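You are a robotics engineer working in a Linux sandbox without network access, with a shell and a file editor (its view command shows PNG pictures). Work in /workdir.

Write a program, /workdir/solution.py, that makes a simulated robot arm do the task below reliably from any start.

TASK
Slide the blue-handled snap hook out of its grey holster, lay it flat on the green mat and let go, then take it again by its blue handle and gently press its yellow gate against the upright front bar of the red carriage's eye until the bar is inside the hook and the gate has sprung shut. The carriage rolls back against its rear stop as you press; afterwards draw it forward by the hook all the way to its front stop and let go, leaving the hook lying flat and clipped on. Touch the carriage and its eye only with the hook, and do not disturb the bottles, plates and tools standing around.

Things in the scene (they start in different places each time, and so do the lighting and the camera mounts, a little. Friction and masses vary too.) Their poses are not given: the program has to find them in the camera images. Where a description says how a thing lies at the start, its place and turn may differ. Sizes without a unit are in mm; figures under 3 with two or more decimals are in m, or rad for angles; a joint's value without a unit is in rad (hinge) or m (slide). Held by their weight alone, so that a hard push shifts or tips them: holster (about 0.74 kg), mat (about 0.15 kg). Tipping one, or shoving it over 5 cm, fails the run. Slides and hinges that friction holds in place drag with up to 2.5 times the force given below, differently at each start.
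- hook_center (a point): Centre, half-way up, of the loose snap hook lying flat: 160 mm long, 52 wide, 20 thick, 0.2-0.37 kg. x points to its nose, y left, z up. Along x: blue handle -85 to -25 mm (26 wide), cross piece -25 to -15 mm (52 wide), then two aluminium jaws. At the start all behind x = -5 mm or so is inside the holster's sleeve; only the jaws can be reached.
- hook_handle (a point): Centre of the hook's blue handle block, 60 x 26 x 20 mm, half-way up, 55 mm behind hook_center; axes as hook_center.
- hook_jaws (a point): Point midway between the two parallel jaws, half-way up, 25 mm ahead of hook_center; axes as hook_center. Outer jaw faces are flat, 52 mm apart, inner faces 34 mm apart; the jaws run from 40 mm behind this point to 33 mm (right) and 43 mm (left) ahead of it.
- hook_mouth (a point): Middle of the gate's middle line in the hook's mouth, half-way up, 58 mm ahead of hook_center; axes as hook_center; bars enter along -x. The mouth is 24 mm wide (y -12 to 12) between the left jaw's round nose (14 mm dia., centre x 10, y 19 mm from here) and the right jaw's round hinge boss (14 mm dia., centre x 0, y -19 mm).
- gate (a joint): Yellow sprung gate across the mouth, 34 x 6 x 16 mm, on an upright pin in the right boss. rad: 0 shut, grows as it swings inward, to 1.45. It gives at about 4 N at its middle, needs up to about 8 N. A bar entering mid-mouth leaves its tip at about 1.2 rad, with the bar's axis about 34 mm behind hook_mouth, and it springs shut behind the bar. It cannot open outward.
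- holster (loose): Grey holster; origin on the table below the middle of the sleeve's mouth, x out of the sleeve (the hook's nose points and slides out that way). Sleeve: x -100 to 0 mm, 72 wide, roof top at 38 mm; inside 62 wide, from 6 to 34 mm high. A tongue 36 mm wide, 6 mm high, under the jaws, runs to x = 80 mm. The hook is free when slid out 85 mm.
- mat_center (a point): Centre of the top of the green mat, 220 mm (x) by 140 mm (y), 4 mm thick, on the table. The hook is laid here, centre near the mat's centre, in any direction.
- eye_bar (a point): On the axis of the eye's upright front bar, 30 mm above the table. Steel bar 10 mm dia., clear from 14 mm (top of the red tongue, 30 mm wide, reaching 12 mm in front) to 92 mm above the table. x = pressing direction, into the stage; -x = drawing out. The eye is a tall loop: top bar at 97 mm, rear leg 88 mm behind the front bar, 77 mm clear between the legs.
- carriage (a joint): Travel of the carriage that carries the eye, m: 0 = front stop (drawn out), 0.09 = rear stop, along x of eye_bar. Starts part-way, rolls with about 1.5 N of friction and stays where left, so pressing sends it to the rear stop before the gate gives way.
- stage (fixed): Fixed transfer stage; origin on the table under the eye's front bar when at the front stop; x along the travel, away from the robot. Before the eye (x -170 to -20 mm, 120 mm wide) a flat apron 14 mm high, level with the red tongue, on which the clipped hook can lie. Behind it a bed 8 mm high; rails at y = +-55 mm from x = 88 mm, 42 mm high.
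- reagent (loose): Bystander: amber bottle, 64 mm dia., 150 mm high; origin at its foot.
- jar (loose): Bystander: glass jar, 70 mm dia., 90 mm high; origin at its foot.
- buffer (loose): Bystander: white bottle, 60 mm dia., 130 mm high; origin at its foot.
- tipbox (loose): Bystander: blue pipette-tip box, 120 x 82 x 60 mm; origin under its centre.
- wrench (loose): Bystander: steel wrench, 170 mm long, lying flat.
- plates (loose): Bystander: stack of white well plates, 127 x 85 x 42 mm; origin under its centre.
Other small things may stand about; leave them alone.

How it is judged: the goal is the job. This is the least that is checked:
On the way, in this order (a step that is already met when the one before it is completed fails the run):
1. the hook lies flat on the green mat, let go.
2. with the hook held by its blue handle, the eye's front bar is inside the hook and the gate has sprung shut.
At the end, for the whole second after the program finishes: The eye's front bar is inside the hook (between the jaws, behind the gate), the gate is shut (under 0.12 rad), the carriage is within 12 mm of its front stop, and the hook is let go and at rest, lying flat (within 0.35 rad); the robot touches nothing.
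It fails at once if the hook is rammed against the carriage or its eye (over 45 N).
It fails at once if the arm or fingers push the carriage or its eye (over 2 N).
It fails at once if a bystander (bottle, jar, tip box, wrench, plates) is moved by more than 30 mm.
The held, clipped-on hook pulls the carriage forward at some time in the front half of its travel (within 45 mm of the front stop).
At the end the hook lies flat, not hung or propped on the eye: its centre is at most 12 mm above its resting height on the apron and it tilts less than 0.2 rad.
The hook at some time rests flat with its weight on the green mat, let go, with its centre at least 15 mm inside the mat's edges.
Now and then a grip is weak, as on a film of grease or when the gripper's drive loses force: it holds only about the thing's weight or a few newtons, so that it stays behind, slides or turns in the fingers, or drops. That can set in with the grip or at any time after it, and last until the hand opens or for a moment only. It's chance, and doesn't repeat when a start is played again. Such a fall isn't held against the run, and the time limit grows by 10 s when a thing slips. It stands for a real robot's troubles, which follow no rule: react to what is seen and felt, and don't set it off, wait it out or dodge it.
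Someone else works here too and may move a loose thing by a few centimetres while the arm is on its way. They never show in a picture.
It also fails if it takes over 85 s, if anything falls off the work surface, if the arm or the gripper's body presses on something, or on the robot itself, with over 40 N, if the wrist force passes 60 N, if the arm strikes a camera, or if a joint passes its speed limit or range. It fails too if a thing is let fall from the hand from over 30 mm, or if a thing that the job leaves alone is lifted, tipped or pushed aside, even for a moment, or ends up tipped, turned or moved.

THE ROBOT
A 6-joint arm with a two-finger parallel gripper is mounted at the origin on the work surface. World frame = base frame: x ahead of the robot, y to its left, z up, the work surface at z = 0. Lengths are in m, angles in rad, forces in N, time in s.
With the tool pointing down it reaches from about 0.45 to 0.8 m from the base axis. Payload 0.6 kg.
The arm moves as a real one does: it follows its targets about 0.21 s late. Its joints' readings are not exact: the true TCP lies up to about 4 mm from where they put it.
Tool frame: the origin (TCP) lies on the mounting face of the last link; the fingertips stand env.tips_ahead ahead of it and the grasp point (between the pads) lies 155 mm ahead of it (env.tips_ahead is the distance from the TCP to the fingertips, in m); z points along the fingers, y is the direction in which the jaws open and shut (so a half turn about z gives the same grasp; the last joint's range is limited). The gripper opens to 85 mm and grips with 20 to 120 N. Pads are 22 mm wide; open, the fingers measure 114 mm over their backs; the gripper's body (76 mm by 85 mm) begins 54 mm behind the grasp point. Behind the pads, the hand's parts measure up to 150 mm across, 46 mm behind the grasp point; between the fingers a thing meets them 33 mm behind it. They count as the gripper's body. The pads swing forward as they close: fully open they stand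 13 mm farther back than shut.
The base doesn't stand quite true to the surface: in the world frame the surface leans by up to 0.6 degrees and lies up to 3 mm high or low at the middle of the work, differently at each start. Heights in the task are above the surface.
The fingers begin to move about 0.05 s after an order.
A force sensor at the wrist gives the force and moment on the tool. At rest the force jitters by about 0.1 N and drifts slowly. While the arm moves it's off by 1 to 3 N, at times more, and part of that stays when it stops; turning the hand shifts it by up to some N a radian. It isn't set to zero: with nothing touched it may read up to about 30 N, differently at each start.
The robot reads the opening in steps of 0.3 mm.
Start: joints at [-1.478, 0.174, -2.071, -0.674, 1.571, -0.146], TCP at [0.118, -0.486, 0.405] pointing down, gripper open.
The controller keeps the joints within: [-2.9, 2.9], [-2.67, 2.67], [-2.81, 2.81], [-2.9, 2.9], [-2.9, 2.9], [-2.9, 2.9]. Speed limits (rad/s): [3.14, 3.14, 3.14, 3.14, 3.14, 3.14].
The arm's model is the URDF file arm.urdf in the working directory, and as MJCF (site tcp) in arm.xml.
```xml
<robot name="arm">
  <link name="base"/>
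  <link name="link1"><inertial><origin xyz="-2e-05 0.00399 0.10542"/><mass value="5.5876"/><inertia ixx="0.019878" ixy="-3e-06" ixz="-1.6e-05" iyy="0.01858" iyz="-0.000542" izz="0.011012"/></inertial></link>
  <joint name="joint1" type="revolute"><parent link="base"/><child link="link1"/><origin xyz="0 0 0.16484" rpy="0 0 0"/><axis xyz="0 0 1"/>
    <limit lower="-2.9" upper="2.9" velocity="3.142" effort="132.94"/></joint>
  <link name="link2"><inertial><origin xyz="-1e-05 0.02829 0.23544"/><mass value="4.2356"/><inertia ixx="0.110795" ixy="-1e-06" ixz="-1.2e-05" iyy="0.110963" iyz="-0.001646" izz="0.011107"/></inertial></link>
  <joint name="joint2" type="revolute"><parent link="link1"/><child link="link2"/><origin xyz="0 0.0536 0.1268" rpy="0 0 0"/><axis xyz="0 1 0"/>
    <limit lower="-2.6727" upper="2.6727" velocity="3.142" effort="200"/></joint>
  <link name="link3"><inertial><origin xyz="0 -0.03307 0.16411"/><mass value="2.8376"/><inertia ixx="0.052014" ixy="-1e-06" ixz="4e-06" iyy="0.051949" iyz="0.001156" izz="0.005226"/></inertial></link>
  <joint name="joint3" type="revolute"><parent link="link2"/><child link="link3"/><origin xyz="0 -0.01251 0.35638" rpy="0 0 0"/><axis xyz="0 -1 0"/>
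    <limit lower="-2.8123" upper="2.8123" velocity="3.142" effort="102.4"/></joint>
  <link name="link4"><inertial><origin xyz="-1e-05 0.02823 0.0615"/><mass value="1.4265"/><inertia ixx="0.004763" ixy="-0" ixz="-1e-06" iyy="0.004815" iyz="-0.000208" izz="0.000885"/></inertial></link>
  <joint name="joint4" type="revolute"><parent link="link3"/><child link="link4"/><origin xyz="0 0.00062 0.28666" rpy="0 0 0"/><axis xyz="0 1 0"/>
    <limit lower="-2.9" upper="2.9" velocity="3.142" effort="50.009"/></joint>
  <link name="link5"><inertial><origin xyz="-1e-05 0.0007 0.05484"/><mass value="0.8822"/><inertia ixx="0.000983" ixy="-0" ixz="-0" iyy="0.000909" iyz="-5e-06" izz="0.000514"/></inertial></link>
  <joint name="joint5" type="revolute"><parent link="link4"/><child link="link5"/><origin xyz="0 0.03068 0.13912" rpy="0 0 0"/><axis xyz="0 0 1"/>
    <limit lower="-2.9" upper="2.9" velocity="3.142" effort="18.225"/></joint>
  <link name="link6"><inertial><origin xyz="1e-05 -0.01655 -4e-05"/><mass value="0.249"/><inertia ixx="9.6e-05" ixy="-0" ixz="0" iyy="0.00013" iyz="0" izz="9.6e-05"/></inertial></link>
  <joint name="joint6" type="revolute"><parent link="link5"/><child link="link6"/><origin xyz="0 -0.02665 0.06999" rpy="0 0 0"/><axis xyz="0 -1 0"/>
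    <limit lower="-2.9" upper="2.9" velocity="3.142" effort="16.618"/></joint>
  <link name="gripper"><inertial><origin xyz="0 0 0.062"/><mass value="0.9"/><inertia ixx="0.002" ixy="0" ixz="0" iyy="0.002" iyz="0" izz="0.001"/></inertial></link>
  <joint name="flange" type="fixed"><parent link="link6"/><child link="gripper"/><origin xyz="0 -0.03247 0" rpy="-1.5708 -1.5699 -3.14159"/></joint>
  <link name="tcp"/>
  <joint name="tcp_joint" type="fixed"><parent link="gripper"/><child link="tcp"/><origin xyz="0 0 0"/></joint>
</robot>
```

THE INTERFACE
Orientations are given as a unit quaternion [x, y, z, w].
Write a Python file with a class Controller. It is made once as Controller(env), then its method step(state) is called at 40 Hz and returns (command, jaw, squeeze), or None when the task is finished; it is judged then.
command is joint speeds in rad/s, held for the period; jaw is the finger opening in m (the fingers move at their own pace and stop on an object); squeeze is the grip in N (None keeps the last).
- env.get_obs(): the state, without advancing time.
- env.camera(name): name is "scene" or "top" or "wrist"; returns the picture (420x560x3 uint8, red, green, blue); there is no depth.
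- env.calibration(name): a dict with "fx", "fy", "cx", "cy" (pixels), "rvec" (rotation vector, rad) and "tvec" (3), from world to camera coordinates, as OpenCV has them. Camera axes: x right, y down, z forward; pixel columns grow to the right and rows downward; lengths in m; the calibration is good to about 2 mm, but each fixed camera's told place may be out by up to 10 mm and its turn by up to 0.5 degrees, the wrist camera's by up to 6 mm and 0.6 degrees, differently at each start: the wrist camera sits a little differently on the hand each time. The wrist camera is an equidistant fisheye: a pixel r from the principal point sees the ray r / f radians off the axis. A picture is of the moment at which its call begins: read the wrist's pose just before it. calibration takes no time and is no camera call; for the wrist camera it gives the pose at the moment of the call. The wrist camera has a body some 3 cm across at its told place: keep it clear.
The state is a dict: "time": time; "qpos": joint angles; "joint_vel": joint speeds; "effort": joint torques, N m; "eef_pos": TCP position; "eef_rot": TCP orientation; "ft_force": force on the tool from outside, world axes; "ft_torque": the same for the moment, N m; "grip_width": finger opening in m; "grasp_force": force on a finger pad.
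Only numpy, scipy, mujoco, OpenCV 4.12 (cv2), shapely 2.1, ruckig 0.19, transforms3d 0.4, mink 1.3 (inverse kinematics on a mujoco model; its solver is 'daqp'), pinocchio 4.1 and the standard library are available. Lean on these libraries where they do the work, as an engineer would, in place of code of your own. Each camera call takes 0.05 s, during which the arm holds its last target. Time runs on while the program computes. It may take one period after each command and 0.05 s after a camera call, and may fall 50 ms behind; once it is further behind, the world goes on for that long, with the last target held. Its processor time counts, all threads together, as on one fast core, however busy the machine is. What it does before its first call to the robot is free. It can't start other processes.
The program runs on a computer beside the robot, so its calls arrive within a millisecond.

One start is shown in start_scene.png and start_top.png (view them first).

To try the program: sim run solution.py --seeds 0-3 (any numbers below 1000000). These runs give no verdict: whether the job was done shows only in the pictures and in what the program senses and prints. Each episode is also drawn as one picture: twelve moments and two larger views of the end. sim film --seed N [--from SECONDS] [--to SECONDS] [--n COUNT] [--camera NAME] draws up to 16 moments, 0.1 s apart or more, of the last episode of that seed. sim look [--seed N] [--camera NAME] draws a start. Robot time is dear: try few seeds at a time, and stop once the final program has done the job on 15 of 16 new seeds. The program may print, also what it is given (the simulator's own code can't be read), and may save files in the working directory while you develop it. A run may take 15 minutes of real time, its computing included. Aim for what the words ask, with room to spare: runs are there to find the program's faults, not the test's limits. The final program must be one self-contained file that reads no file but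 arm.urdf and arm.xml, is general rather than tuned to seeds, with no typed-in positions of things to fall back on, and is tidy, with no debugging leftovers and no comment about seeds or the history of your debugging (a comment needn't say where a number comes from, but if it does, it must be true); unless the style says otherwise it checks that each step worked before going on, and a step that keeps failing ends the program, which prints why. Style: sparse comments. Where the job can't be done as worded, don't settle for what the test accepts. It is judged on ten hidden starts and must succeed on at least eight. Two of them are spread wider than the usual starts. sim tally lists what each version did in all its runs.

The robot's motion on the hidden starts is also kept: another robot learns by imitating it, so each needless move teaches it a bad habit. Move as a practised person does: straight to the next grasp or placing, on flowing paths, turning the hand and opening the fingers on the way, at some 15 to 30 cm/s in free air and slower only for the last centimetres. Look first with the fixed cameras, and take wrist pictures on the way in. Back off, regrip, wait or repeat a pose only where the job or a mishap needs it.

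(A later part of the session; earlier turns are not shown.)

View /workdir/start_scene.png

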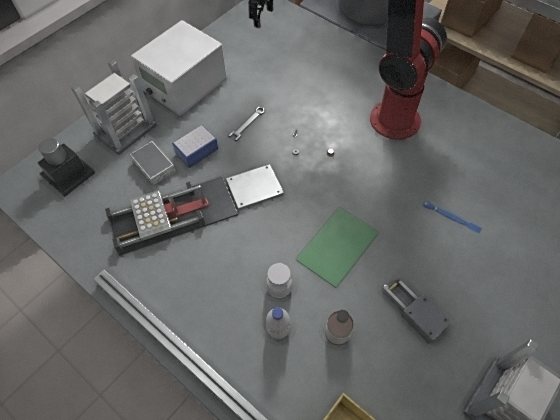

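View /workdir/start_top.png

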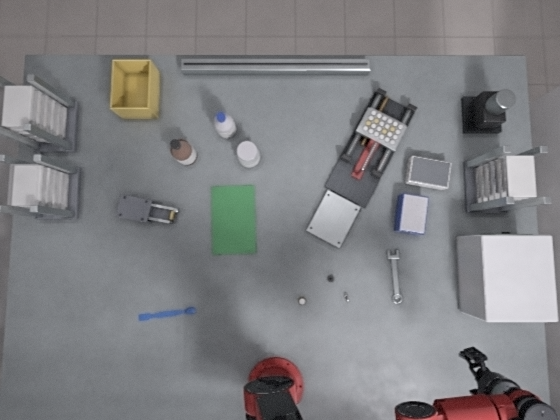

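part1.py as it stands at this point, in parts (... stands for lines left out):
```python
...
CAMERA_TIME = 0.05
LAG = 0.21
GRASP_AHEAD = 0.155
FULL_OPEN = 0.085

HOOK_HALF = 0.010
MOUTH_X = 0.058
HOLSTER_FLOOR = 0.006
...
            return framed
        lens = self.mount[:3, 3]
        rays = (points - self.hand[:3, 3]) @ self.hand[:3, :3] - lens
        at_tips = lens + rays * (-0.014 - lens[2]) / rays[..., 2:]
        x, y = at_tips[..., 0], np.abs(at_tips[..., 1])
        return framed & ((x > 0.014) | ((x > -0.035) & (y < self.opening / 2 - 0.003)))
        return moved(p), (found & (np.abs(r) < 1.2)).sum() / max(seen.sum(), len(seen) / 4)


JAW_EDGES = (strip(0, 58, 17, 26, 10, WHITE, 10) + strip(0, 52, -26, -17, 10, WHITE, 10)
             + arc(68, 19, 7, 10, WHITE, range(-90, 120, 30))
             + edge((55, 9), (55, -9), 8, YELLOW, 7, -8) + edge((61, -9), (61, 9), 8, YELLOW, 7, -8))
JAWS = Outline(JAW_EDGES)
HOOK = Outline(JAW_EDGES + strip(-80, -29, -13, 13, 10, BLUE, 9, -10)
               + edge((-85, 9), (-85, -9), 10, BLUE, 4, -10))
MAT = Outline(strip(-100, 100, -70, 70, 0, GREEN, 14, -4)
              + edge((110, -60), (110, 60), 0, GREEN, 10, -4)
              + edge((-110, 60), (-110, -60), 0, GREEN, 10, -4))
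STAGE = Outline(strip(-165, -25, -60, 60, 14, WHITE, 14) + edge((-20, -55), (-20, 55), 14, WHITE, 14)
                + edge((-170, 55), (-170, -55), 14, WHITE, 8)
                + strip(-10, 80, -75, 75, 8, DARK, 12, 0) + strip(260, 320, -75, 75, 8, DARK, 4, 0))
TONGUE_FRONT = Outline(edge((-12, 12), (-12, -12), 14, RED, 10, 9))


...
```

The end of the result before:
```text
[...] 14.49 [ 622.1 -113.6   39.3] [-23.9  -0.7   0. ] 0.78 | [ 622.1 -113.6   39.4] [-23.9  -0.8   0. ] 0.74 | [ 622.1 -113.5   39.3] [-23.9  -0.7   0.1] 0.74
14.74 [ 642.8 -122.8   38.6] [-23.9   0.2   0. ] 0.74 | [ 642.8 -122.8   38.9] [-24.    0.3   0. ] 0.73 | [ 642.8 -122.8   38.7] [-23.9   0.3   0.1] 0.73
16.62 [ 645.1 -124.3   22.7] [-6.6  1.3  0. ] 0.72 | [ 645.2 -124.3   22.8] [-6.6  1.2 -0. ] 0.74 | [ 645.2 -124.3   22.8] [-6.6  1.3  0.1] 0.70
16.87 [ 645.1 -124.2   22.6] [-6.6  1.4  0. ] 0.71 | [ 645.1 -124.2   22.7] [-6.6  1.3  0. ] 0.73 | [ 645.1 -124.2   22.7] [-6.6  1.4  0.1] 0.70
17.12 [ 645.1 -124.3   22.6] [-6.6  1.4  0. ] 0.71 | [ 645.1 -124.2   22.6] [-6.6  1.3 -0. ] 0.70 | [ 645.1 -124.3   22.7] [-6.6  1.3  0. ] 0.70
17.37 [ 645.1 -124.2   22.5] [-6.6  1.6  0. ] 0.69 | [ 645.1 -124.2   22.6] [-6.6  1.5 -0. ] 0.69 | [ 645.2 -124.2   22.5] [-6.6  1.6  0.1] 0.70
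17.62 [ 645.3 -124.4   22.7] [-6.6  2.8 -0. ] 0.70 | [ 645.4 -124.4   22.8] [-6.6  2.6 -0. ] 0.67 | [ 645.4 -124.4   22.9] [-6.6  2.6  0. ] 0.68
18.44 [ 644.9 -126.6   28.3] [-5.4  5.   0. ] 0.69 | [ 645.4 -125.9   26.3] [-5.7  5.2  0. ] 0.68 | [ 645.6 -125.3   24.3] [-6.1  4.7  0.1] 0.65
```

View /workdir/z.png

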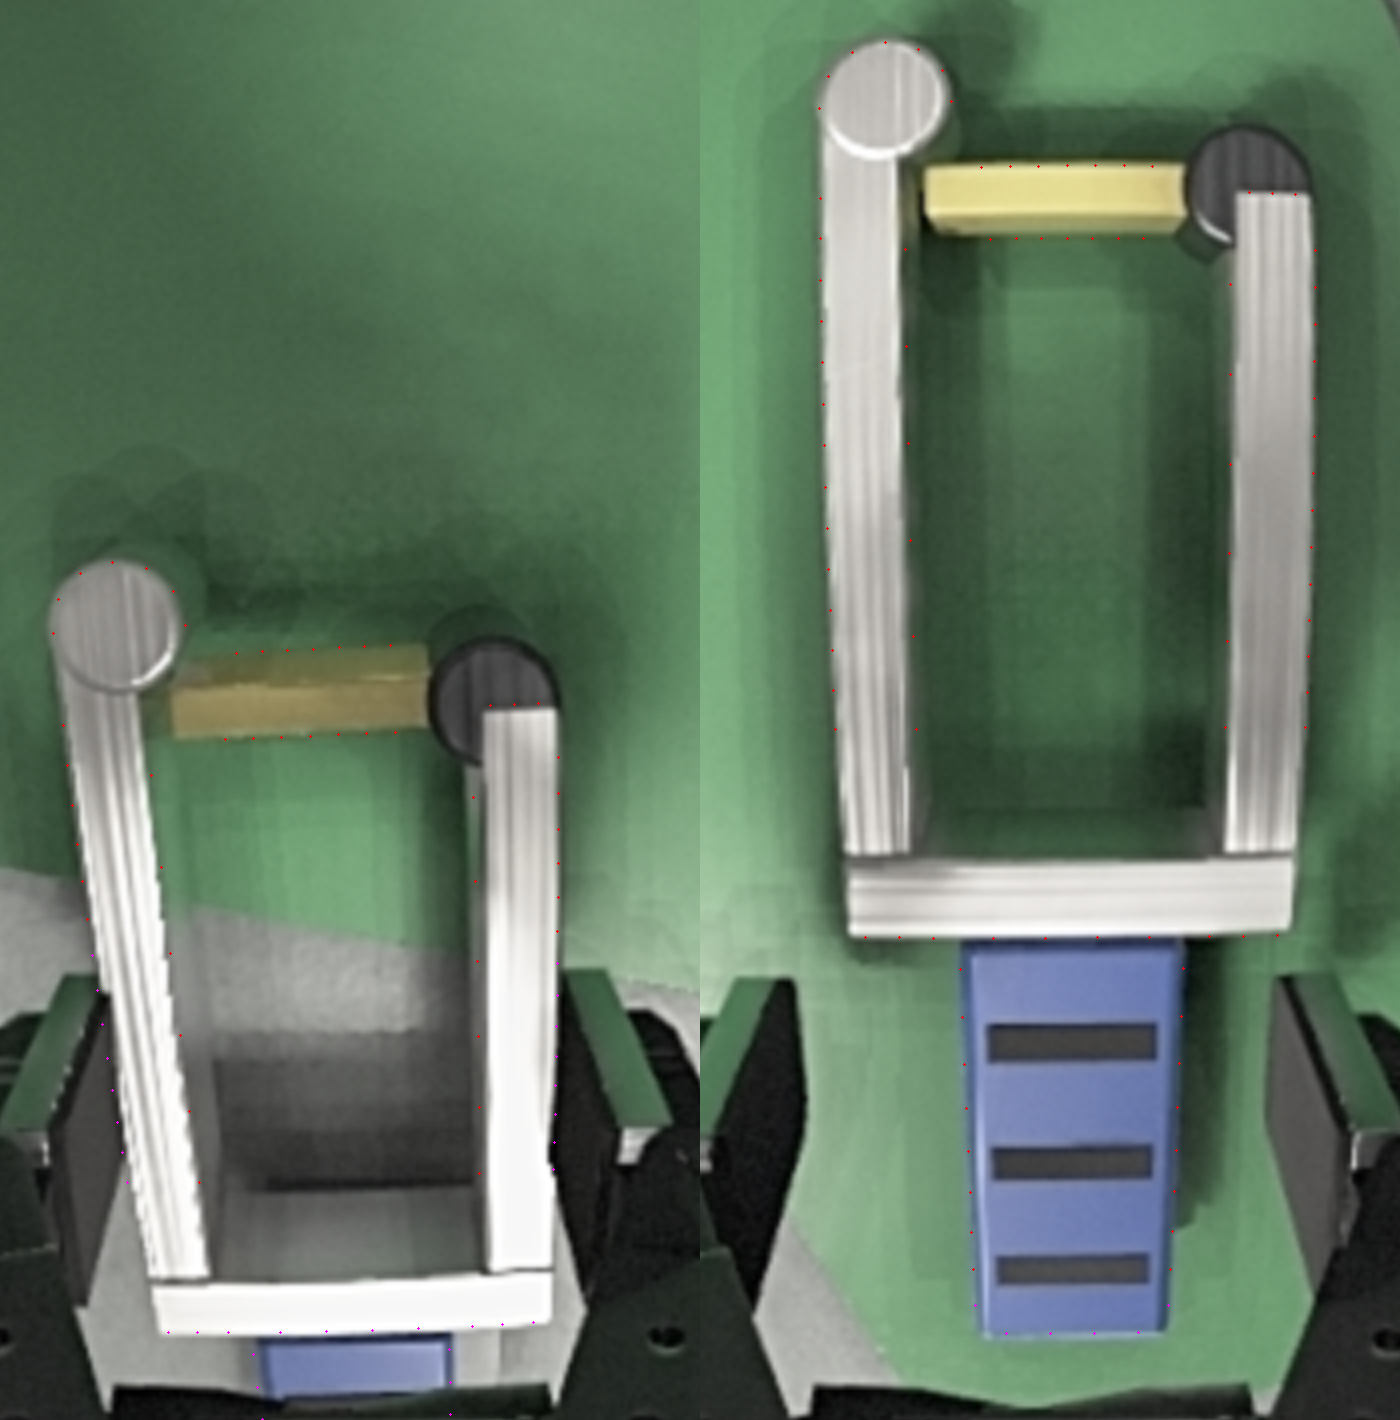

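```bash
cd /workdir; cat > ed.py <<'E'
def sub(f,*pairs):
    s=open(f).read()
    for a,b in pairs:
        assert s.count(a)==1,(s.count(a),a)
        s=s.replace(a,b)
    open(f,'w').write(s)
def between(f,a,b,new):
    s=open(f).read(); i=s.index(a); j=s.index(b,i) if b else len(s); open(f,'w').write(s[:i]+new+s[j:])
E
python3 - <<'E'
from ed import *
between('part1.py','JAW_EDGES = ','MAT = Outline','''JAW_EDGES = (strip(0, 58, 17.7, 25.8, 10, WHITE, 10) + strip(0, 52, -25.8, -17.7, 10, WHITE, 10)
             + arc(68, 19, 7, 10, WHITE, range(-90, 120, 30)) + edge((58, -24), (58, -19), 10, WHITE, 3)
             + edge((55, 9), (55, -9), 8, YELLOW, 7, -8) + edge((61, -9), (61, 9), 8, YELLOW, 7, -8))
JAWS = Outline(JAW_EDGES)
HOOK = Outline(JAW_EDGES + strip(-80, -29, -13, 13, 10, BLUE, 9, -10)
               + edge((-85, 9), (-85, -9), 10, BLUE, 4, -10) + edge((-25, -9), (-25, 9), 10, BLUE, 4)
               + edge((-25, 24), (-25, 16), 10, WHITE, 3) + edge((-25, -16), (-25, -24), 10, WHITE, 3))
''')
between('part1.py','STAGE = Outline','TONGUE_FRONT = ','''STAGE = Outline(strip(-165, -25, -60, 60, 14, WHITE, 14) + edge((-170, 55), (-170, -55), 14, WHITE, 8)
                + edge((-20, -56), (-20, -36), 14, WHITE, 7) + edge((-20, 36), (-20, 56), 14, WHITE, 7)
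                + edge((-15, 72), (-15, 66), 8, DARK, 3, 0) + edge((-15, -66), (-15, -72), 8, DARK, 3, 0)
                + strip(-10, 65, -75, 75, 8, DARK, 12, 0) + strip(260, 320, -75, 75, 8, DARK, 4, 0))
''')
between('part1.py','        at_tips = lens','def edge(','''        at_tips, at_palm = (lens + rays * (z - lens[2]) / rays[..., 2:] for z in (-0.014, 0.06))
        between = np.abs(at_tips[..., 1]) < self.opening / 2 - 0.002
        return framed & ((at_tips[..., 0] > 0.014) | (between & (at_palm[..., 0] > 0.019)))


''')
sub('part1.py',("FULL_OPEN = 0.085\n","FULL_OPEN = 0.085\nSTART_JOINTS = np.array([-1.478, 0.174, -2.071, -0.674, 1.571, -0.146])\n"))
sub('part2.py',('''        self.joints = np.array(state["qpos"])
''','''        # The servo's target begins at the nominal start, a little off the first reading.
        at_start = np.abs(state["qpos"] - START_JOINTS).max() < 0.05
        self.joints = np.array(START_JOINTS if at_start else state["qpos"])
'''),('''        hand = hand_pose(state)
        self.base''','''        hand = self.model.get_transform_frame_to_world("tcp", "site").as_matrix() @ TCP_TO_HAND
        self.base'''),
("0.052, 0.067, 80)","0.051, 0.067, 70)"),("0.026, 0.056, 100)","0.024, 0.056, 90)"),
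("        self.survey()\n","        self.zero_force()\n        self.survey()\n"),
('''        if self.gripping:
            self.squeeze = 20
''','''        if self.gripping:
            strain = self.force * (1, 1, 0)
            if np.linalg.norm(strain) > 5:
                yield from self.wait(arm.shift(np.clip(strain / STIFFNESS, -0.01, 0.01)) + LAG)
            self.squeeze = 20
'''),("MAX_JOINT_SPEED = 2.7\n","MAX_JOINT_SPEED = 2.7\nSTIFFNESS = 3000.0\n"),
('''        steer = self.steering(self.track_stage, place)
        goal = self.hand_for(place())
        ahead''','''        def track(view):
            if self.bar[0] > MOUTH_X:
                self.track_stage(view)

        steer = self.steering(track, place)
        goal = self.hand_for(place())
        ahead'''),
('''        steer = self.steering(self.track_stage, place)
        goal = self.hand_for(place())
        self.arm.shift''','''        goal = self.hand_for(place())
        self.arm.shift'''),("self.arm.move(goal, 0.1) - 0.2, steer, 20)","self.arm.move(goal, 0.1) - 0.2, limit=20)"),
("self.mount = self.hook = self.mat = self.stage = None","self.mount = self.hook = self.mat = self.stage = None\n        self.stage_confirmed = False"),
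("        sightings = []\n",""),("lambda view: sightings.append(self.track_stage(view))","self.track_stage"),
("if not any(sightings):\n            yield","if not self.stage_confirmed:\n            yield"),("if not any(sightings):","if not self.stage_confirmed:"),
)
between('part2.py','    def track_stage','    def track_carriage','''    def track_stage(self, view):
        corners = apply(self.stage, [(-0.025, y, APRON_TOP) for y in (-0.06, 0.06)])
        if not view.sees(corners, view.project(corners)).all():
            return
        T = self.stage
        if not self.stage_confirmed:
            offsets = np.arange(-28, 29, 4) * MM
            T, _ = STAGE.search(view, T @ planar_poses(offsets, offsets, [0]), 3 * MM)
        T, quality = STAGE.fit(view, T, (5, 5, 3, 2, 2, 6))
        if quality > 0.6:
            self.stage, self.stage_confirmed = pose(T[:3, 3], yaw_of(T)), True

''')
sub('part2.py',('''            if self.track_stage(view) and not self.track_carriage(view):
                self.travel = max(self.travel, 0)
''','''            self.track_stage(view)
            self.track_carriage(view)
'''),("        if not (self.track_stage(view) and self.track_carriage","        self.track_stage(view)\n        if not (self.track_carriage"))
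E
sh go.sh 0-0; python3 show.py 241 4 99
```

View /workdir/m.png

```text
seed 0: stopped at 0.15 s: the program stopped with an error, or used up its computing time (0.15 s)
  peaks (forces smoothed over 0.04 s; joint_speed as a share of its limit): {'wrist_N': 0.43, 'joint_speed': 0.0}
  printed:
    Traceback (most recent call last):
      File "/workdir/devrun.py", line 947, in step
        s.log.append((st,s.phase(),s.arm.at(s.arm.time),None if s.tare is None else s.force,_t.process_time()-t,r))
                                                                                    ^^^^^^^
      File "/workdir/devrun.py", line 566, in force
        return (self.forces[-1] + self.forces[-2]) / 2 - self.tare
                                  ~~~~~~~~~~~^^^^
    IndexError: deque index out of range
1 run
4.07      * JAWS [477.  339.3  16.7] [-79.7   0.   -0. ] q0.97
4.09 lay_on_mat/pick/reach_for          [495.2 277.7 172.7] [-79.8   0.3   1.2] FNone w67.1 g0 cpu13
4.32      * JAWS [475.9 338.5  15.6] [-79.7   0.   -0. ] q0.98
4.34 lay_on_mat/pick/reach_for          [487.7 316.9 127.9] [-79.6   0.3   1.1] FNone w67.1 g0 cpu13
4.57      * JAWS [475.5 337.7  15.7] [-79.5   0.   -0. ] q0.93
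4.59 lay_on_mat/pick/reach_for          [485.4 326.   83.7] [-79.6   0.3   1. ] F[ 0.3  0.1 -0.7] w67.1 g0 cpu13
4.82      * JAWS [475.3 337.   15.1] [-79.5  -0.   -0. ] q0.61
4.84 lay_on_mat/pick/reach_for          [484.5 326.3  56.1] [-79.6   0.3   1.1] F[-0.1 -0.4 -0.2] w67.1 g0 cpu14
5.07      * JAWS [475.1 336.4  16.7] [-79.3   0.   -0. ] q0.57
5.09 lay_on_mat/pick/reach_for          [484.2 325.2  39.3] [-79.5   0.3   1.1] F[ 0.1 -0.2 -0.4] w67.1 g0 cpu1
5.29 lay_on_mat/pick/reach_for          [484.3 324.4  33.1] [-79.5   0.3   1.1] F[ 0.2 -0.4 -0.2] w67.1 g0 cpu2
5.49 lay_on_mat/pick                    [484.9 324.3  33.4] [-79.3   0.3   1.2] F[-0.4 -0.1  0.2] w57.6 g0 cpu14
5.72      * JAWS [482.3 338.4  18.8] [-76.3   0.    0. ] q0.71 in [-14.1  -1.1 -15.6] [ 2.9 -0.3 -1.4]
5.74 lay_on_mat/carry                   [485.7 324.5  34.3] [-79.3   0.4   1.4] F[ 0.4 -0.1  0.8] w49.9 g83 cpu14
5.97      * JAWS [482.1 338.4  19. ] [-76.1   0.8  -0. ] q0.67 in [-14.3  -1.1 -15.3] [ 3.1  0.5 -1.4] | MAT [474.  153.2   3.7] [-0.6 -0.   0. ] q1.00
5.99 lay_on_mat/carry                   [485.3 323.2  34.3] [-79.2   0.4   1.3] F[1.5 2.3 1.4] w49.9 g83 cpu14
6.22      * JAWS [483.8 325.6  19.3] [-76.4   0.4  -0.3] q0.71 in [-14.   -1.  -14.9] [ 2.8  0.1 -1.4] | MAT [474.1 153.5   3.6] [-0.6 -0.   0. ] q1.00
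6.24 lay_on_mat/carry                   [489.3 302.9  34.1] [-79.2   0.3   1.1] F[0.  2.2 0.3] w49.9 g83 cpu16
6.47      * JAWS [491.5 294.7  18.1] [-75.8   2.8  -0.3] q0.73 in [-14.8  -0.9 -15.9] [ 3.4  2.6 -1.4] | MAT [474.7 153.8   3.6] [-0.5  0.   0. ] q1.00
6.49 lay_on_mat/carry                   [497.5 269.6  34. ] [-79.3   0.2   1. ] F[-0.   1.6 -2. ] w49.9 g82 cpu7
6.72      * JAWS [499.7 260.3  19.2] [-76.9  -0.4  -0.3] q0.84 in [-13.9  -1.  -14.7] [ 2.5 -0.5 -1.4]
6.74 lay_on_mat/carry                   [504.7 238.6  33.9] [-79.4   0.1   1. ] F[ 1.2  0.4 -4.3] w49.9 g82 cpu15
6.97      * HOOK [502.8 243.5  23.7] [-76.3   0.7  -0.4] q0.78 in [-14.5  -1.  -15.1] [ 2.9  0.7 -1.4] | MAT [475.3 153.7   3.5] [-0.4 -0.   0. ] q0.94
6.99 lay_on_mat/carry                   [507.1 228.   44.3] [-78.8   0.    1.1] F[ 0.8  0.2 -7.3] w49.9 g82 cpu15
7.22      * HOOK [502.9 235.9  39.7] [-72.    0.7  -0.1] q0.80 in [-14.4  -1.1 -14.7] [ 3.   0.7 -1.4] | MAT [475.6 153.7   3.8] [-0.5 -0.   0. ] q0.85
7.24 lay_on_mat/carry                   [506.6 216.5  55.9] [-71.6  -0.    1.2] F[ 0.9  1.4 -6.7] w49.9 g82 cpu17
7.47      * HOOK [496.4 210.4  42.8] [-57.1   0.1  -0.3] q0.82 in [-14.4  -1.  -14.2] [ 2.8  0.4 -1.4] | MAT [475.9 153.8   4.1] [-0.4 -0.   0. ] q0.91
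7.49 lay_on_mat/carry                   [502.7 188.   57. ] [-53.4  -0.3   1. ] F[-1.   0.9 -6.6] w49.9 g82 cpu10
7.72      * HOOK [488.6 175.8  42.2] [-37.   -0.6  -0.6] q0.71 in [-14.2  -0.8 -14.8] [ 3.  -0.1 -1.4]
7.74 lay_on_mat/carry                   [498.8 160.3  56.5] [-35.3  -0.6   0.8] F[-2.1 -0.1 -7.4] w49.9 g82 cpu1
7.94 lay_on_mat/touch_down/carry        [497.7 150.7  49.8] [-28.9  -0.7   0.7] F[-0.4  0.3 -0. ] w49.9 g82 cpu1
8.14 lay_on_mat/touch_down/carry        [496.9 148.8  42.1] [-27.4  -0.6   0.7] F[-0.5 -0.1 -0.1] w49.9 g82 cpu0
8.34 lay_on_mat/touch_down/carry        [496.1 148.4  36.9] [-27.1  -0.5   0.6] F[-0.6 -0.2  0.1] w49.9 g82 cpu1
8.54 lay_on_mat/touch_down/carry        [496.6 148.3  32.9] [-27.1  -0.6   0.7] F[-0.3 -0.2  0.4] w49.9 g82 cpu1
8.74 lay_on_mat/let_go                  [497.6 148.5  30.2] [-27.1  -0.7   0.8] F[0.8 0.2 2.5] w55.5 g0 cpu16
8.87      * HOOK [484.6 154.6  13.9] [-24.1  -0.   -0. ] q0.75
8.99 clip_and_draw/pick/reach_for/wait  [497.  148.4  30.5] [-27.1  -0.6   0.7] F[-0.5 -0.3  2.8] w67.1 g0 cpu1
9.19 clip_and_draw/pick/reach_for       [496.2 148.1  33.9] [-27.1  -0.5   0.6] F[-0.2 -0.5  2.1] w67.1 g0 cpu14
9.32      * HOOK [484.6 154.6  13.7] [-24.1  -0.   -0. ] q0.84
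9.44 clip_and_draw/pick/reach_for       [492.2 150.4  52.3] [-26.8  -0.7   0.7] F[ 0.4 -0.7  2.8] w64.4 g0 cpu13
9.57      * HOOK [484.  154.7  13.3] [-24.  -0.  -0.] q0.84
9.69 clip_and_draw/pick/reach_for       [467.4 165.   60.7] [-25.2  -0.8   0.7] F[-0.4 -0.1  0.1] w56.1 g0 cpu12
9.82      * HOOK [484.  154.2  13.4] [-24.1   0.   -0. ] q0.86
9.94 clip_and_draw/pick/reach_for       [453.1 173.4  57. ] [-24.2  -1.    0.8] F[-0.8  0.5  0.1] w56.1 g0 cpu15
10.07      * HOOK [485.  153.5  13.4] [-24.   0.  -0.] q0.94
10.19 clip_and_draw/pick/reach_for       [449.9 173.7  42.5] [-24.1  -0.9   0.6] F[-0.9  0.6 -0.1] w56.1 g0 cpu17
10.32      * HOOK [483.9 153.7  13.4] [-24.   0.  -0.] q0.82
10.44 clip_and_draw/pick/reach_for       [450.3 173.8  32.6] [-24.   -0.9   0.6] F[-0.7  0.5 -0.1] w56.1 g0 cpu2
10.64 clip_and_draw/pick                 [450.7 173.8  31.9] [-24.   -1.    0.7] F[-0.6  0.1 -0.1] w50.2 g0 cpu1
10.84 clip_and_draw/pick                 [451.  173.7  32.3] [-24.   -1.1   0.8] F[ 0.2 -0.4  0.9] w23.2 g99 cpu13
10.99      * HOOK [486.4 156.9  13.1] [-25.4   0.    0. ] q0.70 in [ 38.8  -1.3 -19.9] [-1.5  1.1 -0.8]
11.09 clip_and_draw/line_up/carry        [451.  173.7  32.2] [-24.   -1.1   0.8] F[1.1 0.8 1.4] w23.2 g99 cpu9
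11.24      * HOOK [486.8 156.6  14.1] [-25.2   2.5  -0. ] q0.79 in [ 39.4  -1.3 -18.8] [-1.3  3.6 -0.8]
11.34 clip_and_draw/line_up/carry        [447.2 173.1  33.2] [-24.   -0.5   0.4] F[-0.4  0.2 -5.4] w23.2 g98 cpu13
11.49      * HOOK [482.9 156.   21.8] [-25.2   3.3  -0.4] q0.74 in [ 39.3  -1.4 -19. ] [-1.3  3.9 -0.8] | STAG [558.5 -88.9   1.5] [-23.4  -0.    0. ] q0.44
11.59 clip_and_draw/line_up/carry        [449.2 172.8  54.4] [-24.   -0.8   0.7] F[-0.2  0.8 -4.8] w23.2 g98 cpu12
11.74      * HOOK [485.8 151.8  41.5] [-25.    3.   -0.1] q0.70 in [ 39.2  -1.4 -19. ] [-1.2  4.  -0.8] | STAG [558.3 -89.4   1.4] [-23.4  -0.    0. ] q0.54
11.84 clip_and_draw/line_up/carry        [452.5 152.6  62.3] [-23.8  -0.9   0.6] F[-0.4  0.2 -5.2] w23.2 g98 cpu12
11.99      * HOOK [491.1 118.5  44.3] [-24.8   3.2  -0.3] q0.74 in [ 39.3  -1.4 -19.1] [-1.2  4.2 -0.8] | STAG [548.  -89.6  -4.6] [-23.7  -0.    0. ] q1.00
12.09 clip_and_draw/line_up/carry        [460.4 105.   63.1] [-23.4  -1.2   0.5] F[ 0.4 -0.2 -5.6] w23.2 g98 cpu13
12.24      * HOOK [500.1  66.8  45.2] [-24.3   2.8  -0.3] q0.74 in [ 39.4  -1.5 -19.3] [-1.1  4.2 -0.8] | STAG [548.9 -88.6  -4.8] [-23.5  -0.    0. ] q1.00
12.34 clip_and_draw/line_up/carry        [469.2  50.8  64. ] [-22.9  -1.6   0.4] F[ 0.3  0.1 -5.2] w23.2 g98 cpu11
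12.49      * HOOK [508.2  12.1  44.8] [-23.5   3.1  -0.5] q0.66 in [ 39.7  -1.6 -19.8] [-0.9  4.8 -0.8] | STAG [549.9 -87.3  -3.6] [-23.9   0.   -0. ] q0.91
12.59 clip_and_draw/press/carry          [474.1  -4.5  62.4] [-22.5  -1.9   0.2] F[-0.2  0.4 -5.3] w23.2 g98 cpu13
12.74      * HOOK [509.9 -41.1  43.4] [-23.5   1.5  -0.6] q0.62 in [ 39.4  -1.6 -18.7] [-0.9  3.5 -0.8] | STAG [551.  -87.   -2.6] [-24.  -0.   0.] q0.87
12.84 clip_and_draw/press/carry          [477.1 -43.9  58.4] [-22.9  -2.1   0.1] F[-1.2 -0.8 -5.2] w23.2 g98 cpu14
12.99      * HOOK [519.4 -67.   41. ] [-24.5   2.5  -0.7] q0.77 in [ 39.2  -1.  -16.8] [-1.5  4.7 -0.8] | STAG [551.2 -86.8  -1.5] [-23.7  -0.    0. ] q0.71
13.09 clip_and_draw/press/carry          [494.2 -56.8  54.2] [-23.   -2.2   0.2] F[-0.1  0.3 -5.3] w23.2 g98 cpu11
13.24      * HOOK [537.8 -76.9  37.5] [-24.3   1.6  -0.6] q0.77 in [ 39.3  -1.2 -17.9] [-1.3  3.8 -0.8] | STAG [551.3 -86.4  -1.3] [-23.7  -0.    0. ] q0.73
13.34 clip_and_draw/press/carry          [512.7 -66.   54.6] [-22.6  -2.3   0.1] F[-0.3 -0.1 -5. ] w23.2 g98 cpu12
13.49      * HOOK [555.2 -85.1  36.9] [-23.7   1.3  -0.6] q0.85 in [ 39.3  -1.2 -18.1] [-1.3  3.3 -0.8] | STAG [551.6 -86.2  -1.1] [-23.8   0.    0. ] q0.78
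13.59 clip_and_draw/press/carry          [530.1 -74.   54.4] [-22.3  -2.1   0.1] F[-2.7  1.2 -5.8] w23.2 g98 cpu12
13.74      * HOOK [572.6 -92.9  37.8] [-23.6   1.2  -0.6] q0.84 in [ 39.3  -1.2 -18.3] [-1.3  3.4 -0.8] | STAG [564.3 -91.4  -1. ] [-23.8   0.    0. ] q0.75
13.84 clip_and_draw/press/carry          [542.5 -79.3  54.4] [-22.5  -2.    0.1] F[-7.   1.5 -4.5] w23.2 g98 cpu14
13.99      * HOOK [582.7 -97.6  36.1] [-24.   -0.9  -0.7] q0.70 in [ 39.2  -1.4 -19.5] [-1.5  1.  -0.8] | STAG [574.3 -95.6  -1.1] [-23.8   0.   -0. ] q0.68
14.09 clip_and_draw/press/carry          [555.  -86.1  54.1] [-22.7  -1.9  -0.1] F[-7.4 -0.8 -5.2] w23.2 g98 cpu12
14.24      * HOOK [ 599.4 -106.7   36.9] [-24.3  -0.8  -0.9] q0.70 in [ 39.1  -1.5 -19.3] [-1.6  1.3 -0.8] | STAG [ 591.9 -103.    -1.2] [-23.9   0.    0. ] q0.68
14.34 clip_and_draw/press/carry          [576.8 -96.2  56.2] [-22.7  -2.3  -0.1] F[-2.3 -4.  -4.9] w23.2 g98 cpu11
14.49      * HOOK [ 622.3 -113.8   39.9] [-23.8  -0.3  -0.6] q0.72 in [ 39.1  -1.2 -18.7] [-1.3  2.2 -0.8] | STAG [ 612.9 -112.    -1.6] [-23.8   0.    0. ] q0.72
14.59 clip_and_draw/press/carry          [ 597.4 -102.8   56.4] [-22.4  -2.3   0.1] F[-0.6  0.1 -5.3] w23.2 g98 cpu13
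14.74      * HOOK [ 643.1 -123.    39.1] [-23.9   0.3  -0.7] q0.70 in [ 39.2  -1.2 -18.8] [-1.5  2.6 -0.8] | STAG [ 634.  -120.8   -1.9] [-23.9   0.   -0. ] q0.62
14.84 recover/wait                       [ 610.4 -107.1   44.4] [-22.3  -0.    0.1] F[-36.4  14.2   1.2] w23.2 g99 cpu1
15.04 recover                            [ 610.  -107.3   44.7] [-22.3  -0.3   0.1] F[-17.9   8.2  -9.1] w23.2 g98 cpu1
15.24 recover                            [ 609.7 -107.6   47.6] [-22.3  -0.9   0.1] F[-13.1   5.9  -7.9] w23.2 g98 cpu0
15.44 recover                            [ 609.7 -107.5   45. ] [-22.3  -1.1   0.1] F[-18.7   7.7  -1.3] w23.2 g99 cpu2
15.64 recover/let_go                     [ 609.6 -107.5   39.8] [-22.3  -1.2   0.1] F[-28.9  10.1  13.4] w23.2 g101 cpu1
15.84 recover/let_go                     [ 612.2 -108.7   39.3] [-22.3  -1.6   0.1] F[-7.7  2.9 -5.4] w44.0 g3 cpu0
16.04 recover/wait                       [ 616.7 -110.8   45.6] [-22.4  -2.4   0.1] F[-0.1  0.  -2.1] w56.1 g0 cpu1
16.24 recover/wait                       [ 615.8 -110.7   48.6] [-22.4  -2.1   0.1] F[-0.2  0.2 -2.8] w56.1 g0 cpu1
16.44 recover/wait                       [ 615.4 -110.6   63.3] [-22.4  -1.7   0.1] F[-0.7 -0.3 -2.6] w56.1 g0 cpu19
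16.62      * HOOK [ 645.4 -124.5   23.1] [-6.7  1.2 -2.4] q0.78
16.69 clip_and_draw/pick/reach_for       [ 615.6 -110.4   76.2] [-22.4  -1.3   0.1] F[-0.5  0.2 -2.3] w56.1 g0 cpu20
16.87      * HOOK [ 645.  -124.4   23.1] [-6.8  0.9 -2.5] q0.72
16.94 clip_and_draw/pick/reach_for       [ 615.2 -110.8   77.8] [-20.9  -1.2   0.1] F[-0.1 -0.1 -2.7] w56.1 g0 cpu20
17.12      * HOOK [ 645.  -124.9   24. ] [-6.8  0.3 -5.3] q0.75
17.19 clip_and_draw/pick/reach_for       [ 610.9 -116.    77.4] [-13.4  -1.2  -0.1] F[-0.4 -0.3  0.4] w56.1 g0 cpu18
17.37      * HOOK [ 645.2 -125.1   24.2] [-6.8  0.8 -7.1] q0.75
17.44 clip_and_draw/pick/reach_for       [ 608.2 -120.    68.5] [-7.9 -1.2 -0.2] F[-1.  -0.8 -0.4] w56.1 g0 cpu23
17.62      * HOOK [ 645.  -125.2   24.6] [-6.6  1.8 -6. ] q0.70
17.69 clip_and_draw/pick/reach_for       [ 606.7 -120.    52.6] [-6.9 -1.  -0.2] F[-1.2 -0.3  0. ] w56.1 g0 cpu2
17.89 clip_and_draw/pick/reach_for       [ 607.1 -120.4   46.4] [-6.7 -1.1 -0.2] F[-0.7 -0.4 -0.1] w56.1 g0 cpu2
18.09 clip_and_draw/pick                 [ 607.5 -120.8   46.1] [-6.6 -1.2 -0.2] F[-0.7 -0.5  0.5] w50.2 g0 cpu2
18.29 clip_and_draw/pick                 [ 607.7 -120.8   46.3] [-6.6 -1.2 -0.2] F[-3.4  0.2  3.3] w22.3 g100 cpu33
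18.44      * HOOK [ 645.1 -125.8   27.1] [-6.2  4.6 -2.1] q0.69 in [ 37.3  -0.5 -20.1] [ 0.5  5.8 -1.9]
18.49      * STAG [ 636.3 -121.9   -2.2] [-23.8   0.    0. ] q0.71
18.59 clip_and_draw/press/carry          [ 607.7 -120.9   46.3] [-6.6 -1.2 -0.2] F[-2.   0.6  2.8] w22.3 g98 cpu16
18.74      * HOOK [ 645.1 -126.    27.7] [-6.   5.2 -2.1] q0.67 in [ 37.3  -0.7 -19.4] [ 0.7  6.4 -1.8] | STAG [ 636.5 -121.9   -2.1] [-23.7   0.    0. ] q0.71
18.84 recover/wait                       [ 608.  -120.8   46. ] [-7.5 -1.2 -0.3] F[-28.    7.9  22.7] w22.3 g101 cpu1
19.04 recover/let_go                     [ 607.9 -120.8   46. ] [-7.1 -1.2 -0.2] F[-19.1   4.9  16.6] w22.3 g100 cpu1
19.24 recover/let_go                     [ 608.5 -121.1   45.8] [-6.9 -1.3 -0.2] F[ 3.7 -0.1 -3.9] w46.6 g0 cpu1
19.44 recover/wait                       [ 608.3 -121.1   45.6] [-6.8 -1.2 -0.2] F[ 3.4 -0.7 -4.5] w56.1 g0 cpu1
19.64 recover/wait                       [ 607.5 -120.9   49.7] [-6.8 -1.1 -0.2] F[ 3.4 -0.3 -4.8] w56.1 g0 cpu0
19.84 recover/wait                       [ 608.3 -121.2   66.1] [-6.8 -1.3 -0.2] F[ 3.1 -1.  -4.5] w56.1 g0 cpu16
19.99      * HOOK [ 645.7 -125.2   22.6] [-7.  2. -3.] q0.80
20.09 clip_and_draw/pick/reach_for       [ 607.8 -121.    76.4] [-6.8 -1.2 -0.2] F[ 3.7 -0.5 -4.5] w56.1 g0 cpu19
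20.24      * HOOK [ 645.6 -125.1   22.8] [-7.1  1.9 -2.3] q0.77
20.34 clip_and_draw/pick/reach_for       [ 607.4 -120.9   77.1] [-6.9 -1.1 -0.2] F[ 0.1 -0.3 -0.1] w56.1 g0 cpu22
20.49      * HOOK [ 645.3 -125.    22.5] [-7.1  1.9 -1.6] q0.72
20.59 clip_and_draw/pick/reach_for       [ 607.7 -121.    73.4] [-7.  -1.2 -0.2] F[ 0.2 -0.1  0.2] w56.1 g0 cpu18
20.74      * HOOK [ 645.6 -125.3   22.8] [-7.   1.6 -2.8] q0.77
20.84 clip_and_draw/pick/reach_for       [ 607.4 -120.9   58.1] [-7.1 -1.1 -0.2] F[-0.2 -0.3 -0. ] w56.1 g0 cpu20
20.99      * HOOK [ 645.2 -125.3   23.4] [-7.2  1.8 -1.9] q0.68
21.09 clip_and_draw/pick/reach_for       [ 607.5 -121.3   46. ] [-7.  -1.  -0.2] F[ 0.1 -0.3 -0.2] w56.1 g0 cpu1
21.29 clip_and_draw/pick                 [ 608.  -121.5   45.1] [-7.1 -1.2 -0.2] F[0.1 0.2 0.2] w56.1 g0 cpu1
21.49 clip_and_draw/pick                 [ 608.1 -121.6   45.1] [-7.2 -1.2 -0.2] F[-0.7 -0.5  0.5] w27.6 g1 cpu28
21.69      * HOOK [ 645.9 -125.9   24. ] [-6.2  6.1  2.5] q0.70 in [ 37.5   0.5 -22.3] [1.  7.4 2.8]
21.74      * STAG [ 634.9 -121.3   -2.2] [-23.7   0.    0. ] q0.71
21.79 clip_and_draw/press/carry          [ 608.2 -121.5   45.6] [-7.2 -1.3 -0.2] F[-1.6  0.9  2.4] w22.3 g98 cpu12
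21.99      * HOOK [ 646.  -125.9   24.1] [-6.3  6.7  2.6] q0.69 in [ 37.6   0.6 -22.3] [1.1 7.9 2.8] | STAG [ 634.8 -121.3   -2.2] [-23.7   0.    0. ] q0.71
22.04 clip_and_draw/press/carry          [ 608.3 -121.4   45.4] [-7.8 -1.3 -0.3] F[-14.2   4.1  12.9] w22.3 g100 cpu1
22.24 recover/wait                       [ 608.4 -121.4   45.2] [-8.1 -1.3 -0.3] F[-28.    7.9  24.5] w22.3 g101 cpu1
22.44 recover/let_go                     [ 608.1 -121.9   44.1] [-7.8 -1.2 -0.2] F[ 4.4 -0.1 -6.7] w35.6 g0 cpu1
22.64 recover/wait                       [ 609.  -122.    44.8] [-7.6 -1.4 -0.2] F[ 4.7 -1.5 -5.3] w56.1 g0 cpu1
22.84 recover/wait                       [ 608.4 -121.7   45.5] [-7.6 -1.2 -0.2] F[ 4.9 -0.8 -6. ] w56.1 g0 cpu1
23.04 recover/wait                       [ 608.6 -121.7   58.6] [-7.6 -1.2 -0.2] F[ 4.4 -1.1 -5.5] w56.1 g0 cpu20
23.27      * HOOK [ 645.4 -126.2   22.8] [-8.   1.7 -2.1] q0.76
23.29 clip_and_draw/pick/reach_for       [ 608.9 -121.9   75.3] [-7.6 -1.3 -0.2] F[ 4.7 -1.  -4.9] w56.1 g0 cpu21
23.52      * HOOK [ 645.4 -126.1   22.7] [-8.   1.8 -1.9] q0.77
23.54 clip_and_draw/pick/reach_for       [ 607.8 -121.5   77.2] [-7.7 -1.1 -0.2] F[-0.  -0.1  0. ] w56.1 g0 cpu19
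23.77      * HOOK [ 645.5 -126.1   22.7] [-8.   1.9 -2.5] q0.81
23.79 clip_and_draw/pick/reach_for       [ 608.2 -121.6   76.9] [-7.9 -1.3 -0.2] F[ 0.1 -0.1  0.4] w56.1 g0 cpu16
24.02      * HOOK [ 645.2 -126.2   22.7] [-8.   1.5 -2.1] q0.77
24.04 clip_and_draw/pick/reach_for       [ 607.3 -121.4   62.5] [-8.  -1.  -0.2] F[-0.2 -0.  -0.1] w56.1 g0 cpu21
24.27      * HOOK [ 645.3 -126.2   24.6] [-7.7  4.9 -0.2] q0.72
24.29 clip_and_draw/pick/reach_for       [ 607.4 -121.4   48.5] [-8.  -1.1 -0.2] F[ 0.2 -0.2  0.2] w56.1 g0 cpu1
24.49 clip_and_draw/pick/reach_for       [ 607.6 -121.7   44.6] [-8.  -0.9 -0.2] F[-0.5 -0.1  0.2] w56.1 g0 cpu1
24.69 clip_and_draw/pick                 [ 607.8 -122.3   44.8] [-7.9  1.4 -0.2] F[-0.5  0.2 -0. ] w38.9 g0 cpu0
24.89 clip_and_draw/pick                 [ 608.6 -122.7   47.1] [-7.8  3.2 -0.2] F[ 0.3 -0.3 -0.8] w22.0 g98 cpu4
24.97      * 
25.14 recover/wait                       [ 608.4 -122.5   47.7] [-7.7  3.7 -0.2] F[ 0.2 -0.6 -0.7] w22.0 g98 cpu1
25.34 recover                            [ 608.4 -122.5   47.8] [-7.7  3.8 -0.2] F[-0.  -0.3 -0.8] w22.0 g98 cpu0
25.54 recover/let_go                     [ 609.2 -122.6   46.9] [-7.7  3.6 -0.2] F[-6.3  1.4  9.1] w22.0 g100 cpu1
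25.74 recover/let_go                     [ 608.9 -122.4   44.7] [-7.7  3.8 -0.2] F[-0.5  0.2  0.1] w42.8 g0 cpu1
25.94 recover/wait                       [ 608.9 -122.2   45.9] [-7.7  3.8 -0.2] F[0.  0.  0.2] w56.1 g0 cpu1
26.14 recover/wait                       [ 608.4 -121.7   49.3] [-7.7  3.3 -0.2] F[ 0.2 -0.3 -0.6] w56.1 g0 cpu1
26.34 recover/wait                       [ 608.8 -122.3   64.4] [-7.7  1.  -0.2] F[-0.1 -0.5  0. ] w56.1 g0 cpu17
26.52      * HOOK [ 645.3 -126.9   22.6] [-8.1  1.9 -1.9] q0.77
```

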